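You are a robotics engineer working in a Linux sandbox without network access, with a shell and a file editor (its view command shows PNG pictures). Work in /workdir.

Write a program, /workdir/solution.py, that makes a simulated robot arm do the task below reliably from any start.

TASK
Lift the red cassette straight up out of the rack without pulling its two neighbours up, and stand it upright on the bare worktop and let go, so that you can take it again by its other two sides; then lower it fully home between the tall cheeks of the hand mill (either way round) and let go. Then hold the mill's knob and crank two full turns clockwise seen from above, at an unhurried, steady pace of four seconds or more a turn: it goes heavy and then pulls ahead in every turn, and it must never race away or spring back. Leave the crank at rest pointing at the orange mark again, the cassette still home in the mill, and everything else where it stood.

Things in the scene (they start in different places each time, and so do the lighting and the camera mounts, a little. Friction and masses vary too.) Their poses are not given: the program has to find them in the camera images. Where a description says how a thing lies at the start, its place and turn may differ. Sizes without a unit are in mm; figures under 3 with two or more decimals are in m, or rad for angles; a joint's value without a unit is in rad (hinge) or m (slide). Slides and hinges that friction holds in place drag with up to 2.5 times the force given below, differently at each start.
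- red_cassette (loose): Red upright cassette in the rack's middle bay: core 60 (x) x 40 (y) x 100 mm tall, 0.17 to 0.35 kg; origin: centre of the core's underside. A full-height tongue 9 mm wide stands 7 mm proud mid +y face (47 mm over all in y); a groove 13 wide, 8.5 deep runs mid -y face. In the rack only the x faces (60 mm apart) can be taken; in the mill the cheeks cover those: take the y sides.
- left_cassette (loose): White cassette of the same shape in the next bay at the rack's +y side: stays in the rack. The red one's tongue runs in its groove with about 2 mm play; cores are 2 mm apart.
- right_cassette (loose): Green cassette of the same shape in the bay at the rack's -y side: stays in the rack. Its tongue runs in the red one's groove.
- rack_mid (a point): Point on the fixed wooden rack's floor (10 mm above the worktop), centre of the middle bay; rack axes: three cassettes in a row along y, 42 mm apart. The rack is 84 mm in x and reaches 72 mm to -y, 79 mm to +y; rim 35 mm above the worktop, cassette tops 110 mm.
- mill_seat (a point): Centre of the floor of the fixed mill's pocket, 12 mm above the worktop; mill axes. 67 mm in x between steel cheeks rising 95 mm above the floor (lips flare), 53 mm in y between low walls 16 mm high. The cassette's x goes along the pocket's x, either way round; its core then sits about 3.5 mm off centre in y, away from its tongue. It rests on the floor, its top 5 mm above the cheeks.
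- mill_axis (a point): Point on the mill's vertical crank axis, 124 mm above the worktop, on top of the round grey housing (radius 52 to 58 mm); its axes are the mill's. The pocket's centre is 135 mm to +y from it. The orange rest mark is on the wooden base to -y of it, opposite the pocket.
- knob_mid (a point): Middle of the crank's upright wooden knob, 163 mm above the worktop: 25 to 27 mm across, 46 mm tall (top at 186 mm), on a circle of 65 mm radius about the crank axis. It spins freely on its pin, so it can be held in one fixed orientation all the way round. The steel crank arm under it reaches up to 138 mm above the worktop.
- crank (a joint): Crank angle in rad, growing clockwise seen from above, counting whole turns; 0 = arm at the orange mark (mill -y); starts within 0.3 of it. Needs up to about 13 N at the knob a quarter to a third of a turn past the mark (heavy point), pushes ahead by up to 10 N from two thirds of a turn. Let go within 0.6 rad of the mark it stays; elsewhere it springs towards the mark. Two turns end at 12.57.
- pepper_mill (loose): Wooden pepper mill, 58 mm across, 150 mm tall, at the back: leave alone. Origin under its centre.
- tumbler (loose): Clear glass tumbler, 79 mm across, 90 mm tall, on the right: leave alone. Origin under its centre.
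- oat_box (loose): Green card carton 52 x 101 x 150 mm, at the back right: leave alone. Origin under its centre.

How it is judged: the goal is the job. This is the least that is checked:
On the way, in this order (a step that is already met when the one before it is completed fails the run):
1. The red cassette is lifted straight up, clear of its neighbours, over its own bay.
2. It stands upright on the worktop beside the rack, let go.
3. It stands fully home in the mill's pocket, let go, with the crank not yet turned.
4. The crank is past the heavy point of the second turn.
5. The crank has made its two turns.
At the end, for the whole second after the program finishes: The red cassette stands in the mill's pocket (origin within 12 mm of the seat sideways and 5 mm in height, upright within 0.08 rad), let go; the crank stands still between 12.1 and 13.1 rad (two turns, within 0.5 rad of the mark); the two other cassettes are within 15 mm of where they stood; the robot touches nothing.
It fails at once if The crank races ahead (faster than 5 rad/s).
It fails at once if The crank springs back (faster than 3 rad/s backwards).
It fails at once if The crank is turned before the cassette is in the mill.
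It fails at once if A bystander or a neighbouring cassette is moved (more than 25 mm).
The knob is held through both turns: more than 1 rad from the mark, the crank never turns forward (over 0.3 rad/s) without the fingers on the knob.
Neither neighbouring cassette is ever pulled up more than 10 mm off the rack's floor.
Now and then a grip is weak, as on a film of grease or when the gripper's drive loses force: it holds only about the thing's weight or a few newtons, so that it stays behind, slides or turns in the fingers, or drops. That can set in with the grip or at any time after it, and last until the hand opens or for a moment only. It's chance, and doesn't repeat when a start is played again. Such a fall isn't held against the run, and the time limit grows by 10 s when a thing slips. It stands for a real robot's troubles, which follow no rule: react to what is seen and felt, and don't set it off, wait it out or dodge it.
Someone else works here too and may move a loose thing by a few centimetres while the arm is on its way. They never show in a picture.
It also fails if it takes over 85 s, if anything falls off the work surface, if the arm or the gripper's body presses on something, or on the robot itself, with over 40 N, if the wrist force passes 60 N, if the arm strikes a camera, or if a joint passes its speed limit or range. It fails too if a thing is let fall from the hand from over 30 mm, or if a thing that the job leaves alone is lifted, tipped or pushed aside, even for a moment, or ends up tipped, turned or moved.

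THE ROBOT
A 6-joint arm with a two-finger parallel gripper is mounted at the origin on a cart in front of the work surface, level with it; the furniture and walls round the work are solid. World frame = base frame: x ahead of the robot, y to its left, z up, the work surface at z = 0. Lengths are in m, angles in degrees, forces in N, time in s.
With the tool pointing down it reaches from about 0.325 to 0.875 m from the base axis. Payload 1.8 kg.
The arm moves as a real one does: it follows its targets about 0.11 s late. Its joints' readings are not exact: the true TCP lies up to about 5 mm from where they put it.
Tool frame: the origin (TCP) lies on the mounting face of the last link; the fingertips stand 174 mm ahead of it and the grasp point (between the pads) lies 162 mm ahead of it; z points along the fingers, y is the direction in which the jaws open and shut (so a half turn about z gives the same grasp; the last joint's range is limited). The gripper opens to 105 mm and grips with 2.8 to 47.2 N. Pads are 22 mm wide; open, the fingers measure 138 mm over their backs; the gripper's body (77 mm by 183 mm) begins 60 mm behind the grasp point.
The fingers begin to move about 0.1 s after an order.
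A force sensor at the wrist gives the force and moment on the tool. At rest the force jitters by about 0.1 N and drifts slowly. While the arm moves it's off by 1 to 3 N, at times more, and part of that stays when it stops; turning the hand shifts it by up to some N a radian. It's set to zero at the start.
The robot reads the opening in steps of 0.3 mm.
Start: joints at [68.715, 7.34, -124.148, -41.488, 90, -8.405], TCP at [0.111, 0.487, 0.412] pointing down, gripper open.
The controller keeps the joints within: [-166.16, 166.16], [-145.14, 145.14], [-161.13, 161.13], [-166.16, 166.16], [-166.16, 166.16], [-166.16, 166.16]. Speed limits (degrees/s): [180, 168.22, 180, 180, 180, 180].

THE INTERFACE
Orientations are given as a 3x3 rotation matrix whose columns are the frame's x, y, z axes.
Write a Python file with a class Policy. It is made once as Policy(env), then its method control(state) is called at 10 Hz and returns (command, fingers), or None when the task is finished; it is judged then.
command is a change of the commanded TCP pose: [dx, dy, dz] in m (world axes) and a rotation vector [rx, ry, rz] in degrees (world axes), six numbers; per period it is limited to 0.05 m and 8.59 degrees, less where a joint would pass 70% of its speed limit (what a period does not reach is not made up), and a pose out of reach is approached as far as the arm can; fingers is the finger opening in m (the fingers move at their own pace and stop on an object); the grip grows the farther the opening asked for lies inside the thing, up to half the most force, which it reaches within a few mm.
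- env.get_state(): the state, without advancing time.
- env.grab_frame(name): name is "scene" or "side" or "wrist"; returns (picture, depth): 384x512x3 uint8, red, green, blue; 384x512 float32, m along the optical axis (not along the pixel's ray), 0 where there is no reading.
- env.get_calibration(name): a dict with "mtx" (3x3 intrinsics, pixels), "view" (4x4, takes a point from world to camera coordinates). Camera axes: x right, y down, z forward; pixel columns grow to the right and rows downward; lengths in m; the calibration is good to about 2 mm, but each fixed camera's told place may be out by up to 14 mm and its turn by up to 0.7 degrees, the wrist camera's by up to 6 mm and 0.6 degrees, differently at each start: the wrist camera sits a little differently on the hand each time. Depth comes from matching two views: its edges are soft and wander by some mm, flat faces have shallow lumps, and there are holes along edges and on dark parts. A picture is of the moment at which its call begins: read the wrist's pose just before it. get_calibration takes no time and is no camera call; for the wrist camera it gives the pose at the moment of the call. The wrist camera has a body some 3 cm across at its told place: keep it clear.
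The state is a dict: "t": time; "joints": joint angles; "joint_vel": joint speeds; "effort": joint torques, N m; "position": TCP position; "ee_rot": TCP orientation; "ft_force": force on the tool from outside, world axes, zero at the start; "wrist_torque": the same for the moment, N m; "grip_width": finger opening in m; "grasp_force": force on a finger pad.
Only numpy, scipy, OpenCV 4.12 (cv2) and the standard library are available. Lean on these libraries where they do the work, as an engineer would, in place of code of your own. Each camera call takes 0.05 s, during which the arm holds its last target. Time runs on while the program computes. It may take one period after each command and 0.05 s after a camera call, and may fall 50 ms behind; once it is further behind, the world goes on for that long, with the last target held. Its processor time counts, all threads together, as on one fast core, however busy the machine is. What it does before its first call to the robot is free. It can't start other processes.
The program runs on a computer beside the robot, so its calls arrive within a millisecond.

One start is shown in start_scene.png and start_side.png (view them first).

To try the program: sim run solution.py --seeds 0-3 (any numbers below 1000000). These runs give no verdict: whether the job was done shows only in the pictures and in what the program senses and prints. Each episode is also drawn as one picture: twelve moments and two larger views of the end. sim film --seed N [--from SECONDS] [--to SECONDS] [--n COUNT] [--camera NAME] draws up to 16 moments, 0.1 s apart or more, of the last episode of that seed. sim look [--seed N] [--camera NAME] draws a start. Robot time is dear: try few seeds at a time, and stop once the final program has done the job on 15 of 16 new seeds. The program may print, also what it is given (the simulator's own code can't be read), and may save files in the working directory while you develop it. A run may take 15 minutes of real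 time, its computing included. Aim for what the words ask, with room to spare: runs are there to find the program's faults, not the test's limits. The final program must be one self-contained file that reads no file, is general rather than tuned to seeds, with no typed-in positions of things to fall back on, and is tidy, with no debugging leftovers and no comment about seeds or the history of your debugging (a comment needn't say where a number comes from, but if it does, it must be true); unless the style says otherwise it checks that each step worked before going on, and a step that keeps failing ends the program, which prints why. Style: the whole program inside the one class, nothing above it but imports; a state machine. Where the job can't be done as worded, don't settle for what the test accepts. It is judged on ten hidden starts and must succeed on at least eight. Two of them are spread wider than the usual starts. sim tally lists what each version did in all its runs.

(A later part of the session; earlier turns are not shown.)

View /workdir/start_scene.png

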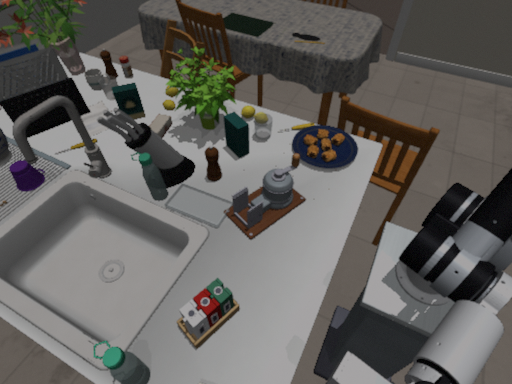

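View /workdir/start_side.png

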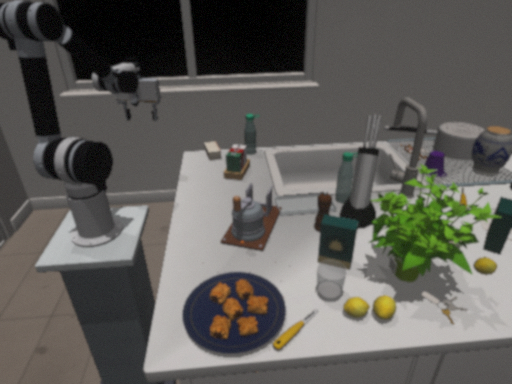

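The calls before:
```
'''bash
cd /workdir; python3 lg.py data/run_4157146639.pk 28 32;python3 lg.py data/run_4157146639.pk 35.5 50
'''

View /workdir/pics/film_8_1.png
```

```text
28.07 insert    [553.5 -14.2 204.4] [-3.2  0.3 -6.7] [ 0.6 -0.1 -2.3] [-0.3 -0.9  0.0] w 46.7/35 g 23.6 
28.18 insert    [552.6 -14.0 199.8] [-2.3  0.2 -7.1] [-0.6  0.2 -3.0] [-0.0  0.1 -0.0] w 46.7/35 g 23.6 
28.27 insert    [551.9 -13.9 195.0] [-1.6  0.1 -7.1] [-0.4 -0.8 -3.0] [-0.1 -0.2 -0.0] w 46.7/35 g 23.6 
28.38 insert    [551.3 -13.8 189.5] [-1.0 -0.0 -6.6] [-0.4 -0.4 -3.0] [-0.2 -0.0  0.0] w 46.7/35 g 23.6 
28.48 insert    [551.0 -13.8 184.1] [-0.7 -0.0 -6.1] [ 0.1 -0.1 -2.6] [-0.1 -0.1  0.0] w 46.7/35 g 23.6 
28.57 insert    [550.9 -13.8 179.1] [-0.6 -0.1 -6.0] [-0.3 -0.3 -2.7] [-0.1 -0.1 -0.0] w 46.7/35 g 23.6 
28.68 insert    [550.8 -13.7 174.2] [-0.5 -0.1 -6.0] [-0.4 -0.2 -3.0] [-0.1 -0.1 -0.1] w 46.7/35 g 23.6 
28.77 insert    [550.8 -13.7 169.4] [-0.5 -0.1 -6.0] [-0.1 -0.1 -2.4] [-0.1 -0.2 -0.0] w 46.7/35 g 23.6 
28.88 insert    [550.8 -13.7 164.4] [-0.5 -0.1 -6.0] [-0.2  0.1 -2.4] [-0.2 -0.3  0.0] w 46.7/35 g 23.6 
28.98 insert    [550.8 -13.6 159.5] [-0.5 -0.3 -6.0] [-0.2  0.2 -2.8] [-0.2 -0.1  0.1] w 46.7/35 g 23.6 
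29.07 insert    [550.8 -13.6 154.6] [-0.5 -0.3 -6.0] [-0.1 -0.2 -3.0] [-0.1 -0.1  0.0] w 46.7/35 g 23.6 
29.18 insert    [550.8 -13.6 149.7] [-0.4 -0.3 -6.0] [-0.7  0.1 -2.9] [-0.2 -0.2  0.1] w 46.7/35 g 23.6 
29.27 insert    [550.8 -13.6 144.8] [-0.5 -0.3 -6.0] [-0.7  0.0 -3.0] [-0.2 -0.0 -0.0] w 46.7/35 g 23.6 
29.38 insert    [550.8 -13.6 139.9] [-0.4 -0.3 -6.0] [-0.4  0.7 -2.7] [-0.2 -0.2  0.0] w 46.7/35 g 23.6 
29.48 insert    [550.8 -13.6 135.0] [-0.4 -0.2 -6.0] [-0.5  0.2 -3.1] [-0.1 -0.2  0.0] w 46.7/35 g 23.6 
29.57 insert    [550.8 -13.6 130.1] [-0.4 -0.3 -6.0] [ 0.2  0.0 -3.2] [-0.2 -0.1 -0.0] w 46.7/35 g 23.6 
29.68 insert    [550.8 -13.6 125.2] [-0.4 -0.3 -6.0] [ 0.1  0.1 -3.2] [-0.2 -0.1  0.0] w 46.7/35 g 23.6 
29.77 insert    [550.8 -13.6 120.3] [-0.4 -0.3 -6.0] [-1.1  0.1 -2.8] [-0.0 -0.0 -0.0] w 46.7/35 g 23.6 
29.88 insert    [550.8 -13.6 115.4] [-0.4 -0.3 -6.0] [-0.3  0.2 -2.7] [-0.1 -0.1  0.1] w 46.7/35 g 23.6 
29.98 insert    [550.8 -13.6 110.5] [-0.5 -0.3 -6.0] [-0.2  0.3 -3.0] [-0.2 -0.1  0.0] w 46.7/35 g 23.6 
30.07 insert    [550.8 -13.6 105.6] [-0.5 -0.3 -6.0] [ 0.0 -0.1 -2.7] [-0.2 -0.1  0.0] w 46.7/35 g 23.6 
30.18 insert    [550.6 -13.6 100.7] [-0.3 -0.3 -3.6] [-0.7  0.3 -3.2] [-0.1 -0.1 -0.0] w 46.7/35 g 23.6 
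30.27 insert    [550.3 -13.5  97.5] [ 0.1 -0.3 -0.4] [-0.3  0.0 -3.4] [-0.2 -0.2 -0.1] w 46.7/35 g 23.6 
30.38 insert    [550.4 -13.5  97.2] [-0.1 -0.3 -0.1] [ 0.0  0.1 -2.7] [-0.1 -0.3  0.0] w 46.7/35 g 23.6 
30.48 insert    [550.6 -13.5  97.4] [-0.3 -0.3 -1.3] [-0.1  0.2 -2.9] [-0.2 -0.0 -0.0] w 46.7/35 g 23.6 
30.57 insert    [551.1 -13.6  97.9] [-0.8 -0.2 -2.9] [ 0.1 -0.0 -2.7] [-0.1 -0.4  0.0] w 46.7/35 g 23.6 
30.68 insert    [551.3 -13.6  97.0] [-1.0 -0.2 -3.2] [-0.2  0.1 -2.8] [-0.1  0.0  0.1] w 46.7/35 g 23.6 
30.77 insert    [551.2 -13.6  95.4] [-0.9 -0.2 -2.7] [-0.9  0.1 -2.9] [-0.2 -0.1  0.1] w 46.7/35 g 23.6 
30.88 insert    [551.2 -13.6  94.0] [-0.9 -0.2 -2.4] [-0.2 -0.0 -3.0] [-0.2 -0.3  0.0] w 46.7/35 g 23.6 
30.98 insert    [550.5 -13.5  92.4] [-0.1 -0.3 -1.8] [-0.2 -0.2 -3.3] [-0.2  0.1  0.0] w 46.7/35 g 23.6 
31.07 insert    [550.9 -13.6  91.8] [-0.6 -0.3 -2.4] [-1.5  0.5  2.8] [ 0.2  2.6 -0.1] w 46.7/35 g 23.6 
31.18 insert    [551.5 -13.7  91.7] [-1.2 -0.1 -2.3] [-3.3  0.5  9.5] [ 1.4  6.0  0.0] w 46.7/77 g 23.6 
31.27 insert    [551.2 -13.6  91.0] [-0.9 -0.2 -1.6] [-0.6 -0.1 -0.3] [ 0.0  0.2 -0.0] w 58.6/77 g 0.0 
31.38 insert    [551.1 -13.6  90.8] [-0.8 -0.2 -1.3] [-0.5 -0.1  0.1] [-0.1 -0.0 -0.0] w 73.7/77 g 0.0 
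31.48 insert    [551.2 -13.6  90.8] [-0.8 -0.2 -1.4] [-0.3 -0.0  0.2] [-0.2 -0.2 -0.0] w 76.7/77 g 0.0 
31.57 insert    [551.2 -13.6  90.8] [-0.8 -0.2 -1.3] [-0.4 -0.2 -0.0] [-0.2 -0.1 -0.1] w 77.0/77 g 0.0 
31.68 insert    [551.1 -13.6  90.8] [-0.8 -0.2 -1.3] [-0.4 -0.1  0.1] [-0.2 -0.0  0.0] w 77.0/77 g 0.0 
31.77 insert    [551.2 -13.6  90.8] [-0.8 -0.2  0.1] [-0.4 -0.0  0.1] [-0.1 -0.0 -0.0] w 77.0/77 g 0.0 
31.88 insert    [550.2 -13.5  89.8] [ 0.2 -0.4  6.9] [-0.4  0.1 -0.1] [-0.2 -0.1  0.0] w 77.0/77 g 0.0 
31.98 insert    [547.9 -13.1  91.5] [ 2.4 -0.7 16.8] [-0.5  0.1 -1.1] [-0.2 -0.1  0.0] w 77.0/77 g 0.0 
35.58 take_knob [ 615.6 -202.2  212.0] [ -0.1   0.8 -10.3] [-0.6 -0.2  0.2] [-0.1  0.0 -0.1] w 59.9/60 g 0.0 
35.67 take_knob [ 615.7 -202.3  203.0] [  0.0   0.9 -10.5] [ 0.1 -0.2  0.3] [-0.2 -0.1  0.1] w 59.9/60 g 0.0 
35.77 take_knob [ 615.9 -202.3  193.8] [  0.1   1.0 -10.5] [-0.2  0.2  0.2] [-0.1 -0.0  0.0] w 59.9/60 g 0.0 
35.88 take_knob [ 616.0 -202.4  184.6] [ 0.2  1.0 -9.3] [-0.5  0.3  0.2] [-0.1 -0.0  0.0] w 59.9/60 g 0.0 
35.98 take_knob [ 616.0 -202.4  176.3] [ 0.4  1.0 -5.6] [-0.5  0.1  0.3] [-0.1 -0.1  0.1] w 59.9/60 g 0.0 
36.08 take_knob [ 616.0 -202.4  171.0] [ 0.4  1.0 -1.6] [-0.3  0.0 -0.3] [-0.2 -0.1  0.0] w 59.9/60 g 0.0 
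36.17 take_knob [ 616.2 -202.4  169.7] [ 0.2  1.1 -0.3] [-0.5 -0.1 -0.2] [-0.1 -0.1  0.1] w 59.9/60 g 0.0 
36.27 take_knob [ 616.6 -201.9  170.0] [-0.2  0.5 -0.5] [-0.5  0.1  0.1] [-0.1 -0.1 -0.0] w 59.9/60 g 0.0 
36.38 take_knob [ 616.8 -201.2  170.0] [-0.4 -0.2 -0.5] [-0.4 -0.2  0.3] [-0.1 -0.1  0.0] w 59.9/60 g 0.0 
36.48 take_knob [ 616.9 -201.0  170.0] [-0.5 -0.4 -0.5] [-0.4 -0.1  0.1] [-0.1 -0.1  0.1] w 59.9/14 g 0.0 
36.58 take_knob [ 616.9 -201.0  170.0] [-0.5 -0.4 -0.5] [-0.4 -0.1  0.2] [-0.2 -0.0  0.0] w 48.0/14 g 0.0 
36.67 take_knob [ 616.9 -201.0  170.0] [-0.5 -0.4 -0.5] [-0.4 -0.1  0.1] [-0.1 -0.1 -0.1] w 29.9/14 g 0.0 
36.77 take_knob [ 617.0 -201.3  170.1] [-0.6 -0.1 -0.7] [ 2.2 -7.8 -3.8] [-14.6  -4.5   0.1] w 25.3/14 g 23.6 
36.88 take_knob [ 617.0 -201.3  170.1] [-0.6 -0.1 -0.7] [ 2.1 -7.7 -3.6] [-13.9  -4.5   0.2] w 25.3/14 g 23.6 
36.98 take_knob [ 617.0 -201.3  170.1] [-0.6 -0.1 -0.7] [ 2.1 -7.9 -3.6] [-14.0  -4.5   0.2] w 25.3/14 g 23.6 
37.08 crank     [ 617.0 -201.3  170.1] [-0.8 -0.6 -0.7] [ 2.1 -7.7 -3.6] [-14.0  -4.5   0.1] w 25.3/14 g 23.6 ang     1 r 64.3 Fr   8.0 Ft   0.5
37.17 crank     [ 617.0 -201.3  170.1] [-2.3 -1.5 -0.7] [ 2.9 -8.0 -2.9] [-14.8  -5.8   0.2] w 25.3/14 g 23.6 ang     1 r 64.2 Fr   8.6 Ft  -0.2
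37.27 crank     [ 616.8 -201.3  170.1] [-5.6 -2.9 -0.6] [  7.2 -10.2   0.6] [-18.7 -13.8   0.2] w 25.3/14 g 23.5 ang     1 r 64.1 Fr  12.0 Ft  -3.5
37.38 crank     [ 615.8 -201.4  170.0] [-10.0  -4.3  -0.6] [ 10.4 -13.8   4.3] [-26.7 -18.6   0.2] w 25.3/14 g 23.5 ang     2 r 64.0 Fr  16.3 Ft  -5.6
37.48 crank     [ 611.1 -202.5  169.9] [-12.2  -4.3  -0.5] [  9.5 -15.6   4.8] [-28.0 -16.6   0.1] w 25.3/14 g 23.5 ang     6 r 63.8 Fr  17.4 Ft  -5.6
37.58 crank     [ 604.3 -203.6  169.9] [-12.6  -3.5  -0.5] [  7.8 -14.8   4.5] [-26.9 -13.5   0.1] w 25.3/14 g 23.4 ang    12 r 63.6 Fr  15.7 Ft  -5.8
37.67 crank     [ 596.9 -204.0  169.9] [-12.5  -2.7  -0.5] [  6.0 -13.6   5.1] [-25.1 -10.7   0.2] w 25.3/14 g 23.4 ang    19 r 63.4 Fr  13.7 Ft  -5.8
37.77 crank     [ 589.4 -203.5  169.8] [-12.3  -1.9  -0.4] [  5.1 -13.0   4.7] [-23.3  -9.0   0.1] w 25.3/14 g 23.4 ang    26 r 63.3 Fr  12.4 Ft  -6.5
37.88 crank     [ 582.2 -202.1  169.8] [-12.0  -1.1  -0.3] [  4.4 -12.6   5.9] [-21.8  -8.1   0.1] w 25.3/14 g 23.4 ang    33 r 63.1 Fr  11.3 Ft  -7.1
37.98 crank     [ 575.1 -199.9  169.7] [-11.7  -0.3  -0.3] [  3.9 -11.1   5.5] [-20.5  -8.0   0.1] w 25.3/14 g 23.4 ang    39 r 63.0 Fr   9.2 Ft  -7.3
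38.08 crank     [ 568.3 -197.0  169.7] [-11.2   0.5  -0.2] [  3.9 -10.5   4.7] [-19.5  -8.5   0.1] w 25.3/14 g 23.4 ang    46 r 62.9 Fr   7.7 Ft  -8.1
38.17 crank     [ 561.9 -193.5  169.6] [-10.6   1.5  -0.2] [ 8.7 -4.7  4.0] [ -8.0 -16.3   0.1] w 25.3/14 g 23.4 ang    53 r 63.1 Fr  -0.8 Ft  -9.9
38.27 crank     [ 556.1 -189.6  169.6] [-9.8  3.0 -0.1] [ 15.9   0.8   0.9] [  1.8 -27.5  -0.0] w 25.3/14 g 23.5 ang    59 r 63.3 Fr -10.7 Ft -11.8
38.38 crank     [ 551.0 -185.1  169.6] [-8.7  4.9 -0.1] [20.2  2.5 -1.4] [  4.7 -36.6  -0.2] w 25.3/14 g 23.6 ang    65 r 63.5 Fr -16.1 Ft -12.4
38.48 crank     [ 546.6 -179.8  169.5] [-7.7  6.3 -0.1] [16.8 -3.0 -2.0] [ -6.4 -30.9   0.0] w 25.3/14 g 23.6 ang    71 r 63.2 Fr -11.3 Ft -12.8
38.58 crank     [ 542.7 -174.2  169.5] [-6.3  7.7 -0.1] [15.4 -6.4 -2.7] [-13.0 -27.6  -0.1] w 25.3/14 g 23.7 ang    78 r 63.1 Fr  -9.6 Ft -13.6
38.67 crank     [ 539.6 -168.3  169.4] [-4.9  9.2 -0.0] [ 11.7 -10.0  -1.7] [-19.0 -21.6   0.1] w 25.3/14 g 23.6 ang    84 r 63.0 Fr  -6.1 Ft -14.2
38.77 crank     [ 537.1 -162.1  169.4] [-3.4 10.5  0.1] [  6.5 -13.1   1.4] [-24.3 -12.6   0.1] w 25.3/14 g 23.6 ang    90 r 62.9 Fr  -1.6 Ft -14.6
38.88 crank     [ 535.3 -155.8  169.2] [-2.0 11.5  0.2] [  0.1 -15.6   4.1] [-28.1  -1.0   0.3] w 25.3/14 g 23.5 ang    96 r 62.8 Fr   3.7 Ft -15.2
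38.98 crank     [ 534.1 -149.2  169.1] [-0.6 12.3  0.3] [ -8.0 -15.9   9.4] [-29.2  12.3   0.2] w 25.3/14 g 23.4 ang   102 r 62.6 Fr  10.1 Ft -14.6
39.08 crank     [ 533.6 -142.2  169.0] [  0.7  12.6   0.4] [-15.0 -14.9  14.3] [-27.5  25.7   0.1] w 25.3/14 g 23.2 ang   108 r 62.6 Fr  15.4 Ft -14.5
39.17 crank     [ 533.8 -134.8  168.9] [  1.9  12.4   0.6] [-20.8 -12.7  19.9] [-22.9  36.8   0.1] w 25.3/14 g 23.1 ang   115 r 62.6 Fr  19.6 Ft -14.5
39.27 crank     [ 534.9 -127.2  168.8] [  3.1  11.7   0.7] [-26.6  -8.8  23.4] [-15.6  46.7  -0.1] w 25.3/14 g 23.0 ang   122 r 62.6 Fr  24.1 Ft -14.2
39.38 crank     [ 536.8 -119.5  168.8] [  4.4  10.6   0.6] [-22.3  -5.8  21.3] [-10.8  39.5  -0.2] w 25.3/14 g 23.0 ang   129 r 63.0 Fr  19.1 Ft -12.9
39.48 crank     [ 538.8 -112.2  169.1] [ 6.2  9.5  0.4] [  1.5 -12.9   4.7] [-25.1  -4.2   0.3] w 25.3/14 g 23.4 ang   136 r 64.0 Fr  -7.1 Ft -10.9
39.58 crank     [ 541.9 -106.0  169.4] [ 8.4  8.7  0.0] [  4.4 -15.8 -13.3] [-27.7  -9.4   0.3] w 25.3/14 g 23.8 ang   142 r 64.3 Fr -12.1 Ft -11.0
39.67 crank     [ 546.4 -100.1  169.1] [ 9.8  7.4  0.3] [-9.7 -5.7  4.2] [-9.7 16.4  0.0] w 25.3/14 g 23.4 ang   149 r 64.1 Fr   3.9 Ft -10.6
39.77 crank     [552.0 -93.8 169.1] [ 10.1   5.5   0.3] [-12.7  -0.4   8.1] [-1.0 22.0 -0.1] w 25.3/14 g 23.4 ang   157 r 64.3 Fr   8.4 Ft  -9.5
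39.88 crank     [558.1 -88.4 169.1] [ 10.3   3.9   0.3] [-12.5   1.1   7.5] [ 3.5 21.2 -0.0] w 25.3/14 g 23.4 ang   164 r 64.6 Fr   8.3 Ft  -9.4
39.98 crank     [564.5 -83.9 169.1] [ 10.5   2.5   0.3] [-10.7   2.3   6.8] [ 5.9 18.8 -0.0] w 25.3/14 g 23.4 ang   171 r 64.9 Fr   7.2 Ft  -8.3
40.08 crank     [571.3 -80.3 169.2] [ 10.7   1.2   0.2] [-9.9  3.9  5.8] [ 8.0 16.2 -0.0] w 25.3/14 g 23.4 ang   177 r 65.2 Fr   7.3 Ft  -7.7
40.17 crank     [578.5 -77.5 169.3] [10.7 -0.0  0.2] [-8.2  5.8  5.2] [ 9.9 13.5 -0.1] w 25.3/14 g 23.4 ang   184 r 65.4 Fr   7.8 Ft  -6.3
40.27 crank     [585.8 -75.6 169.3] [10.6 -1.2  0.1] [-5.9  6.2  4.9] [11.2 10.9 -0.1] w 25.3/14 g 23.4 ang   191 r 65.7 Fr   7.0 Ft  -4.8
40.38 crank     [593.3 -74.6 169.4] [10.5 -2.4  0.0] [-4.4  6.3  4.1] [ 11.9   7.8   0.0] w 25.3/14 g 23.5 ang   197 r 66.0 Fr   6.5 Ft  -4.2
40.48 crank     [600.9 -74.5 169.5] [10.2 -3.5 -0.0] [-3.0  6.7  2.8] [12.5  4.9 -0.1] w 25.3/14 g 23.5 ang   204 r 66.2 Fr   6.4 Ft  -3.5
40.58 crank     [608.4 -75.3 169.5] [ 9.8 -4.6 -0.1] [-1.6  7.0  1.2] [13.0  1.9 -0.2] w 25.3/14 g 23.5 ang   210 r 66.4 Fr   6.6 Ft  -2.8
40.67 crank     [615.7 -76.9 169.6] [ 9.3 -5.6 -0.2] [ 0.1  6.1  0.6] [11.9 -0.9 -0.1] w 25.3/14 g 23.5 ang   217 r 66.5 Fr   5.9 Ft  -1.7
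40.77 crank     [622.8 -79.1 169.6] [ 8.7 -7.0 -0.2] [-1.7 -1.8  1.3] [-4.8  2.2  0.0] w 25.3/14 g 23.5 ang   223 r 67.0 Fr  -2.3 Ft  -0.9
40.88 crank     [629.8 -82.1 169.6] [ 7.6 -8.5 -0.2] [-5.7 -9.2  1.7] [-17.9   8.5   0.0] w 25.3/14 g 23.5 ang   230 r 67.5 Fr -10.8 Ft  -0.3
40.98 crank     [636.2 -86.2 169.7] [ 6.4 -9.8 -0.3] [-4.0 -7.8  3.1] [-14.6   7.3   0.1] w 25.3/14 g 23.5 ang   236 r 67.5 Fr  -8.7 Ft   1.4
41.08 crank     [641.7 -90.9 169.8] [  5.4 -11.2  -0.4] [-1.5 -3.9  1.2] [-7.7  2.2  0.0] w 25.3/14 g 23.5 ang   242 r 67.4 Fr  -3.9 Ft   1.6
41.17 crank     [646.7 -96.2 169.9] [  4.3 -12.2  -0.5] [ 2.1 -1.6 -1.1] [-2.8 -3.4  0.0] w 25.3/14 g 23.6 ang   249 r 67.3 Fr   0.5 Ft   2.6
41.27 crank     [ 651.5 -102.8  170.1] [  3.0 -12.1  -0.7] [ 8.3  2.1 -4.4] [  3.4 -14.9   0.0] w 25.3/14 g 23.7 ang   256 r 67.0 Fr   8.0 Ft   2.9
41.38 crank     [ 655.5 -109.7  170.2] [  1.9 -11.9  -0.7] [10.5  2.0 -4.4] [  3.4 -19.7  -0.1] w 25.3/14 g 23.7 ang   262 r 66.9 Fr  10.3 Ft   3.0
41.48 crank     [ 658.6 -116.7  170.2] [  1.1 -11.9  -0.8] [10.0  0.3 -4.2] [  1.0 -18.8  -0.0] w 25.3/14 g 23.7 ang   269 r 66.9 Fr   9.5 Ft   3.3
41.58 crank     [ 660.9 -123.9  170.3] [  0.2 -11.8  -0.8] [ 8.8 -1.2 -3.9] [ -1.1 -16.7   0.1] w 25.3/14 g 23.7 ang   275 r 66.9 Fr   8.3 Ft   3.3
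41.67 crank     [ 662.3 -131.3  170.3] [ -0.7 -11.7  -0.8] [ 7.0 -0.7 -4.0] [ -2.3 -13.7   0.1] w 25.3/14 g 23.6 ang   282 r 66.8 Fr   6.8 Ft   1.7
41.77 crank     [ 662.9 -138.7  170.3] [ -1.6 -11.6  -0.8] [ 5.6 -0.7 -2.2] [ -2.2 -10.8  -0.1] w 25.3/14 g 23.6 ang   288 r 66.8 Fr   5.6 Ft   0.9
41.88 crank     [ 662.6 -146.1  170.3] [ -2.5 -11.5  -0.8] [ 4.8 -1.2 -1.3] [-1.3 -8.9  0.0] w 25.3/14 g 23.6 ang   295 r 66.6 Fr   4.9 Ft   0.8
41.98 crank     [ 661.4 -153.2  170.3] [ -3.5 -11.4  -0.9] [ 4.9 -0.1 -0.7] [-0.2 -9.1 -0.0] w 25.3/14 g 23.6 ang   301 r 66.5 Fr   4.9 Ft  -0.9
42.08 crank     [ 659.5 -160.7  170.2] [ -4.5 -10.6  -0.8] [-2.0  1.9  2.4] [ 5.0  2.2 -0.1] w 25.3/14 g 23.5 ang   308 r 66.5 Fr  -2.5 Ft  -1.2
42.17 crank     [ 657.2 -168.0  169.9] [-6.2 -9.6 -0.5] [-18.9  12.1  14.8] [24.2 34.2 -0.2] w 25.3/14 g 23.3 ang   314 r 67.0 Fr -22.2 Ft  -3.3
42.27 crank     [ 654.6 -173.5  169.6] [-8.5 -9.8 -0.1] [-21.8  18.0  30.4] [35.2 41.3 -0.2] w 25.3/14 g 23.0 ang   319 r 67.1 Fr -27.8 Ft  -5.0
42.38 crank     [ 650.2 -179.0  169.8] [-9.8 -9.3 -0.4] [-8.4 12.1 18.1] [22.8 15.3 -0.1] w 25.3/14 g 23.1 ang   325 r 66.3 Fr -13.9 Ft  -5.0
42.48 crank     [ 645.2 -184.6  169.9] [-10.9  -8.0  -0.4] [-1.8  8.6 14.6] [17.7  4.4 -0.1] w 25.3/14 g 23.2 ang   332 r 65.9 Fr  -7.1 Ft  -5.1
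42.58 crank     [ 639.4 -189.7  169.9] [-11.7  -6.6  -0.5] [  2.3   6.2  11.5] [10.5 -4.4  0.0] w 25.3/14 g 23.3 ang   338 r 65.5 Fr  -3.1 Ft  -5.8
42.67 crank     [ 633.1 -194.2  169.9] [-12.2  -5.2  -0.5] [ 4.4  2.8  9.5] [ 5.2 -8.8 -0.1] w 25.3/14 g 23.3 ang   345 r 65.1 Fr   0.2 Ft  -5.2
42.77 crank     [ 626.3 -197.9  169.9] [-12.4  -3.9  -0.5] [ 5.9  0.8  8.0] [  2.0 -10.7  -0.2] w 25.3/14 g 23.4 ang   352 r 64.8 Fr   2.1 Ft  -5.6
42.88 crank     [ 619.3 -200.8  169.9] [-12.6  -2.7  -0.5] [ 6.2 -0.2  7.3] [ -0.1 -11.0  -0.0] w 25.3/14 g 23.4 ang   359 r 64.6 Fr   2.4 Ft  -5.7
42.98 crank     [ 612.1 -202.9  169.9] [-12.7  -1.5  -0.4] [ 6.1 -1.2  7.2] [ -1.5 -11.1   0.0] w 25.3/14 g 23.4 ang     6 r 64.3 Fr   2.7 Ft  -5.6
43.08 crank     [ 604.7 -204.0  169.8] [-12.7  -0.4  -0.4] [ 5.8 -2.5  6.6] [ -3.0 -11.1  -0.1] w 25.3/14 g 23.4 ang    12 r 64.1 Fr   3.3 Ft  -5.4
43.17 crank     [ 597.3 -204.4  169.8] [-12.6   0.7  -0.4] [ 5.8 -1.7  6.4] [ -4.1 -11.2  -0.0] w 25.3/14 g 23.4 ang    19 r 63.9 Fr   1.8 Ft  -5.8
43.27 crank     [ 589.9 -203.9  169.8] [-12.4   1.8  -0.3] [ 6.3 -3.5  5.7] [ -5.8 -11.5   0.0] w 25.3/14 g 23.4 ang    25 r 63.7 Fr   2.9 Ft  -6.6
43.38 crank     [ 582.7 -202.5  169.8] [-12.2   2.9  -0.3] [ 5.9 -4.5  5.8] [ -8.0 -11.8  -0.1] w 25.3/14 g 23.5 ang    32 r 63.4 Fr   3.1 Ft  -6.7
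43.48 crank     [ 575.6 -200.4  169.7] [-11.8   4.0  -0.3] [ 6.4 -4.3  4.8] [ -8.5 -12.7   0.0] w 25.3/14 g 23.5 ang    39 r 63.3 Fr   2.0 Ft  -7.4
43.58 crank     [ 568.9 -197.5  169.7] [-11.3   5.0  -0.3] [ 6.8 -5.3  3.6] [-10.2 -13.7   0.1] w 25.3/14 g 23.5 ang    45 r 63.1 Fr   1.8 Ft  -8.4
43.67 crank     [ 562.5 -194.1  169.6] [-10.6   6.3  -0.2] [11.1 -1.1  2.2] [ -1.5 -20.9  -0.1] w 25.3/14 g 23.5 ang    52 r 63.3 Fr  -5.0 Ft -10.0
43.77 crank     [ 556.7 -190.4  169.6] [-9.8  8.2 -0.2] [18.7  6.1 -0.8] [ 10.4 -34.5  -0.2] w 25.3/14 g 23.6 ang    58 r 63.6 Fr -16.4 Ft -10.9
43.88 crank     [ 551.6 -186.0  169.6] [-8.9 10.0 -0.2] [22.3  5.4 -3.8] [  9.4 -40.9  -0.3] w 25.3/14 g 23.7 ang    64 r 63.6 Fr -19.5 Ft -12.2
43.98 crank     [ 547.1 -180.7  169.6] [-7.9 11.5 -0.2] [19.5 -0.6 -4.3] [ -2.7 -35.6  -0.3] w 25.3/14 g 23.7 ang    70 r 63.4 Fr -14.7 Ft -12.9
44.08 crank     [ 543.2 -175.2  169.6] [-6.6 13.1 -0.1] [17.6 -5.3 -4.7] [ -9.5 -33.0  -0.1] w 25.3/14 g 23.8 ang    77 r 63.3 Fr -11.9 Ft -14.1
44.17 crank     [ 540.0 -169.4  169.5] [-5.2 14.6 -0.1] [14.3 -8.8 -3.9] [-16.4 -26.8  -0.0] w 25.3/14 g 23.7 ang    83 r 63.1 Fr  -8.7 Ft -14.3
44.27 crank     [ 537.5 -163.4  169.4] [-3.7 16.1 -0.0] [  8.2 -12.0  -2.0] [-22.8 -17.3   0.2] w 25.3/14 g 23.7 ang    89 r 63.0 Fr  -3.3 Ft -14.1
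44.38 crank     [ 535.6 -157.2  169.3] [-2.3 17.3  0.1] [  1.5 -14.3   2.0] [-27.4  -4.6   0.3] w 25.3/14 g 23.6 ang    94 r 62.8 Fr   2.3 Ft -14.2
44.48 crank     [ 534.3 -150.8  169.2] [-0.9 18.2  0.3] [ -6.2 -16.2   7.0] [-29.7  10.3   0.3] w 25.3/14 g 23.4 ang   100 r 62.7 Fr   8.8 Ft -14.9
44.58 crank     [ 533.7 -144.0  169.1] [  0.4  18.7   0.4] [-14.4 -16.1  13.0] [-28.8  25.6   0.3] w 25.3/14 g 23.3 ang   107 r 62.5 Fr  15.3 Ft -15.3
44.67 crank     [ 533.8 -136.8  168.9] [  1.7  18.6   0.5] [-23.2 -13.6  18.5] [-24.4  40.3   0.1] w 25.3/14 g 23.1 ang   113 r 62.4 Fr  22.3 Ft -15.0
44.77 crank     [ 534.8 -129.3  168.8] [  3.0  18.0   0.7] [-30.4  -9.2  24.2] [-16.1  54.6  -0.2] w 25.3/14 g 23.0 ang   120 r 62.4 Fr  28.2 Ft -14.5
44.88 crank     [ 536.5 -121.5  168.7] [  4.2  16.9   0.7] [-27.0  -6.3  21.7] [-10.3  48.6  -0.2] w 25.3/14 g 23.0 ang   128 r 62.6 Fr  23.8 Ft -14.2
44.98 crank     [ 538.5 -113.9  168.9] [  6.0  15.5   0.6] [ -6.5 -10.8   8.9] [-19.3  10.3   0.2] w 25.3/14 g 23.4 ang   135 r 63.5 Fr   1.3 Ft -12.6
45.08 crank     [ 541.4 -107.5  169.3] [  7.9  14.7   0.1] [ -1.2 -12.8 -10.1] [-22.9  -0.8   0.4] w 25.3/14 g 23.8 ang   141 r 63.9 Fr  -5.6 Ft -11.6
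45.17 crank     [ 545.8 -101.3  169.0] [  9.3  13.3   0.4] [-11.8  -4.4   4.3] [-8.5 19.8 -0.0] w 25.3/14 g 23.5 ang   148 r 63.9 Fr   6.6 Ft -10.7
45.27 crank     [551.3 -94.8 169.0] [  9.5  11.4   0.4] [-14.5   1.2   7.6] [ 1.1 25.4 -0.1] w 25.3/14 g 23.4 ang   155 r 64.1 Fr  11.0 Ft  -9.4
45.38 crank     [557.2 -89.3 169.0] [ 9.7  9.9  0.4] [-13.8   3.1   7.6] [ 5.6 23.8 -0.2] w 25.3/14 g 23.4 ang   163 r 64.4 Fr  10.8 Ft  -9.1
45.48 crank     [563.6 -84.7 169.1] [ 9.9  8.5  0.4] [-12.3   4.7   7.3] [ 8.3 21.1 -0.2] w 25.3/14 g 23.4 ang   170 r 64.7 Fr  10.2 Ft  -8.3
45.58 crank     [570.3 -80.9 169.1] [ 10.0   7.3   0.3] [-10.4   5.4   5.7] [10.6 18.1 -0.1] w 25.3/14 g 23.4 ang   176 r 65.0 Fr   9.1 Ft  -7.4
45.67 crank     [577.3 -78.0 169.2] [ 10.0   6.0   0.2] [-9.0  6.6  4.4] [12.3 15.0 -0.1] w 25.3/14 g 23.4 ang   183 r 65.3 Fr   8.9 Ft  -6.8
45.77 crank     [584.7 -76.0 169.3] [ 10.0   4.8   0.2] [-7.1  7.7  3.7] [13.8 11.7 -0.1] w 25.3/14 g 23.5 ang   190 r 65.6 Fr   8.8 Ft  -5.6
45.88 crank     [592.1 -74.8 169.3] [ 9.8  3.7  0.1] [-5.6  7.9  2.7] [15.0  8.3 -0.1] w 25.3/14 g 23.5 ang   196 r 65.8 Fr   8.3 Ft  -5.1
45.98 crank     [599.7 -74.6 169.4] [ 9.6  2.5  0.0] [-2.8  8.4  1.5] [15.8  5.0 -0.2] w 25.3/14 g 23.5 ang   203 r 66.1 Fr   8.2 Ft  -3.3
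46.08 crank     [607.2 -75.2 169.5] [ 9.2  1.5 -0.0] [-1.3  9.7  0.3] [16.4  1.4 -0.1] w 25.3/14 g 23.5 ang   209 r 66.3 Fr   9.4 Ft  -2.9
46.17 crank     [614.5 -76.6 169.6] [ 8.8  0.5 -0.1] [ 0.4  9.0 -1.1] [16.2 -2.1 -0.2] w 25.3/14 g 23.6 ang   216 r 66.5 Fr   8.8 Ft  -2.1
46.27 crank     [621.6 -78.7 169.6] [ 8.3 -0.7 -0.2] [ 0.1  2.1 -1.2] [ 3.1 -1.1  0.1] w 25.3/14 g 23.6 ang   222 r 66.9 Fr   1.9 Ft  -0.7
46.38 crank     [628.3 -81.4 169.6] [ 7.6 -2.3 -0.2] [-3.5 -6.0 -1.7] [-12.3   4.6   0.0] w 25.3/14 g 23.6 ang   228 r 67.4 Fr  -7.0 Ft  -0.2
46.48 crank     [634.5 -84.7 169.6] [ 6.7 -4.2 -0.2] [ -7.4 -11.7   1.9] [-22.9  11.9   0.3] w 25.3/14 g 23.6 ang   234 r 67.8 Fr -13.8 Ft   0.5
46.58 crank     [640.1 -89.1 169.7] [ 5.7 -5.8 -0.3] [-4.7 -7.6 -0.1] [-13.3   6.2   0.2] w 25.3/14 g 23.6 ang   240 r 67.6 Fr  -8.8 Ft   1.3
46.67 crank     [645.1 -94.0 169.8] [ 4.6 -7.3 -0.4] [-0.6 -3.0 -2.1] [-5.8 -0.4  0.2] w 25.3/14 g 23.6 ang   246 r 67.5 Fr  -2.5 Ft   1.8
46.77 crank     [649.5 -99.4 169.9] [ 3.5 -8.5 -0.5] [ 2.2 -2.3 -3.3] [-3.2 -5.2  0.1] w 25.3/14 g 23.6 ang   252 r 67.4 Fr   0.4 Ft   3.2
46.88 crank     [ 653.5 -105.4  170.1] [ 2.3 -9.3 -0.6] [ 7.3  1.4 -6.0] [  1.3 -14.3  -0.0] w 25.3/14 g 23.7 ang   258 r 67.2 Fr   7.0 Ft   2.6
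46.98 crank     [ 656.8 -111.9  170.2] [ 1.2 -9.9 -0.7] [10.6  2.1 -7.4] [  2.7 -21.3   0.0] w 25.3/14 g 23.8 ang   265 r 67.0 Fr  10.5 Ft   2.6
47.08 crank     [ 659.3 -118.6  170.3] [  0.2 -10.3  -0.8] [14.2  2.3 -9.5] [  2.1 -26.3  -0.1] w 25.3/14 g 23.8 ang   271 r 66.9 Fr  14.2 Ft   2.4
47.17 crank     [ 661.2 -125.7  170.3] [ -1.0 -10.6  -0.9] [ 16.6   1.2 -11.3] [  1.0 -31.0  -0.1] w 25.3/14 g 23.8 ang   277 r 66.7 Fr  16.5 Ft   2.5
47.27 crank     [ 662.2 -133.0  170.4] [ -2.1 -10.5  -1.0] [ 19.5   0.5 -12.2] [ -0.8 -36.1  -0.1] w 25.3/14 g 23.9 ang   283 r 66.5 Fr  19.4 Ft   1.7
47.38 crank     [ 662.4 -140.5  170.5] [ -3.3 -10.3  -1.1] [ 22.5  -1.8 -13.8] [ -3.5 -41.2  -0.0] w 25.3/14 g 23.9 ang   290 r 66.3 Fr  22.5 Ft   1.8
47.48 crank     [ 661.8 -148.0  170.6] [-4.4 -9.9 -1.1] [ 25.1  -3.4 -15.6] [ -7.0 -45.7   0.0] w 25.3/14 g 24.0 ang   296 r 66.0 Fr  25.4 Ft   0.5
47.58 crank     [ 660.2 -155.6  170.6] [-5.4 -9.2 -1.2] [ 26.1  -5.9 -16.9] [-10.9 -47.7   0.0] w 25.3/14 g 24.0 ang   303 r 65.8 Fr  26.8 Ft  -0.3
47.67 crank     [ 658.2 -163.0  170.5] [-6.8 -8.2 -1.0] [ 13.6  -3.1 -12.1] [ -5.8 -25.4   0.0] w 25.3/14 g 23.9 ang   310 r 66.0 Fr  13.8 Ft  -1.7
47.77 crank     [ 655.9 -169.7  170.0] [-8.5 -7.7 -0.6] [-1.9  5.6  6.7] [ 8.6  2.9 -0.1] w 25.3/14 g 23.4 ang   316 r 66.5 Fr  -4.2 Ft  -4.2
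47.88 crank     [ 652.1 -175.6  170.0] [-10.1  -6.9  -0.5] [ 4.3  2.7  8.5] [ 3.9 -7.9 -0.0] w 25.3/14 g 23.4 ang   322 r 66.1 Fr   2.2 Ft  -4.6
47.98 crank     [ 647.1 -181.7  170.1] [-10.7  -5.6  -0.7] [11.7 -3.4  1.7] [ -7.0 -21.2   0.1] w 25.3/14 g 23.6 ang   329 r 65.5 Fr  11.2 Ft  -4.7
48.08 crank     [ 641.6 -187.3  170.1] [-10.7  -4.2  -0.6] [12.5 -6.2  1.5] [-10.4 -22.2   0.0] w 25.3/14 g 23.6 ang   336 r 65.2 Fr  13.1 Ft  -4.6
48.17 crank     [ 636.0 -191.8  170.1] [-9.9 -2.7 -0.6] [11.3 -5.8  0.9] [-11.4 -20.6   0.1] w 25.3/14 g 23.6 ang   342 r 65.0 Fr  11.5 Ft  -5.4
48.27 crank     [ 631.1 -195.1  170.0] [-8.1 -1.3 -0.6] [ 9.3 -5.8  1.6] [-10.9 -18.0   0.1] w 25.3/14 g 23.6 ang   347 r 64.8 Fr   9.9 Ft  -4.7
48.38 crank     [ 627.7 -197.1  170.0] [-6.0 -0.4 -0.6] [ 7.9 -4.4  1.9] [ -8.8 -15.5   0.0] w 25.3/14 g 23.6 ang   351 r 64.7 Fr   7.7 Ft  -4.7
48.48 crank     [ 626.0 -198.0  170.0] [-4.5  0.1 -0.5] [ 7.0 -2.8  3.4] [ -5.6 -13.4   0.1] w 25.3/14 g 23.5 ang   352 r 64.7 Fr   5.7 Ft  -4.9
48.58 crank     [ 625.6 -198.2  169.9] [-4.1  0.3 -0.5] [ 6.6 -1.7  4.2] [ -3.5 -12.4  -0.0] w 25.3/14 g 23.5 ang   353 r 64.8 Fr   4.5 Ft  -5.1
48.67 crank     [ 625.6 -198.2  169.9] [-4.1  0.3 -0.5] [ 6.5 -1.7  4.3] [ -3.6 -12.4  -0.0] w 25.3/14 g 23.5 ang   353 r 64.8 Fr   4.4 Ft  -5.0
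48.77 crank     [ 625.5 -198.2  169.9] [-4.1  0.3 -0.5] [ 6.5 -1.6  4.3] [ -3.5 -12.3  -0.1] w 25.3/14 g 23.5 ang   353 r 64.8 Fr   4.4 Ft  -5.0
48.88 crank     [ 625.5 -198.2  169.9] [-4.1  0.3 -0.5] [ 6.6 -1.6  4.2] [ -3.5 -12.4  -0.0] w 25.3/14 g 23.5 ang   353 r 64.8 Fr   4.4 Ft  -5.1
48.98 crank     [ 625.5 -198.2  169.9] [-4.1  0.3 -0.5] [ 6.5 -1.6  4.4] [ -3.4 -12.3  -0.0] w 25.3/60 g 23.5 ang   353 r 64.8 Fr   4.4 Ft  -5.1
49.08 crank     [ 623.8 -197.5  167.9] [-2.4 -0.4  1.5] [-0.4 -0.2  0.3] [-0.1  0.1  0.0] w 37.2/60 g 0.0 ang   354 r 63.3 Fr   0.1 Ft   0.4
49.17 crank     [ 622.3 -196.8  167.0] [-0.9 -1.1  2.4] [-0.3 -0.1 -0.1] [-0.1 -0.1 -0.1] w 54.6/60 g 0.0 ang   355 r 62.1 Fr  -0.1 Ft   0.3
49.27 crank     [ 621.9 -196.8  168.2] [-0.4 -1.1  1.3] [-0.4  0.1  0.3] [-0.1 -0.1  0.0] w 59.2/60 g 0.0 ang   355 r 61.8 Fr  -0.2 Ft   0.4
49.38 crank     [ 622.1 -197.0  169.6] [-0.7 -0.9 -0.2] [-0.3 -0.2 -0.1] [-0.2 -0.1 -0.1] w 59.9/60 g 0.0 ang   355 r 62.1 Fr   0.0 Ft   0.3
49.48 crank     [ 622.1 -197.1  170.1] [-0.6 -0.8 -0.7] [-0.2 -0.1  0.0] [-0.1 -0.1  0.0] w 59.9/60 g 0.0 ang   355 r 62.2 Fr   0.0 Ft   0.3
49.58 crank     [ 621.9 -197.5  170.6] [-0.5 -0.4  3.0] [-0.3  0.1 -0.1] [-0.1 -0.1  0.0] w 59.9/60 g 0.0 ang   355 r 62.6 Fr  -0.3 Ft   0.2
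49.67 crank     [ 621.3 -197.9  174.0] [ 0.1 -0.0 14.5] [-0.1 -1.0 -0.5] [-0.4 -0.5 -0.0] w 59.9/60 g 0.0 ang   356 r 62.6 Fr   0.8 Ft   0.5
49.77 crank     [ 618.1 -196.5  183.1] [ 3.4 -1.4 27.1] [-0.3 -0.7 -1.5] [-0.1  0.1 -0.0] w 59.9/60 g 0.0 ang   358 r 60.1 Fr   0.5 Ft   0.5
49.88 crank     [ 619.0 -196.9  204.2] [ 2.4 -1.0 21.1] [-0.3  0.2  0.4] [-0.1 -0.1  0.0] w 59.9/60 g 0.0 ang   358 r 60.8 Fr  -0.3 Ft   0.3
49.98 crank     [ 620.2 -197.4  222.9] [ 1.3 -0.5  6.5] [-0.8  0.2  1.7] [-0.2 -0.1  0.1] w 59.9/60 g 0.0 ang   357 r 61.7 Fr  -0.5 Ft   0.7
```

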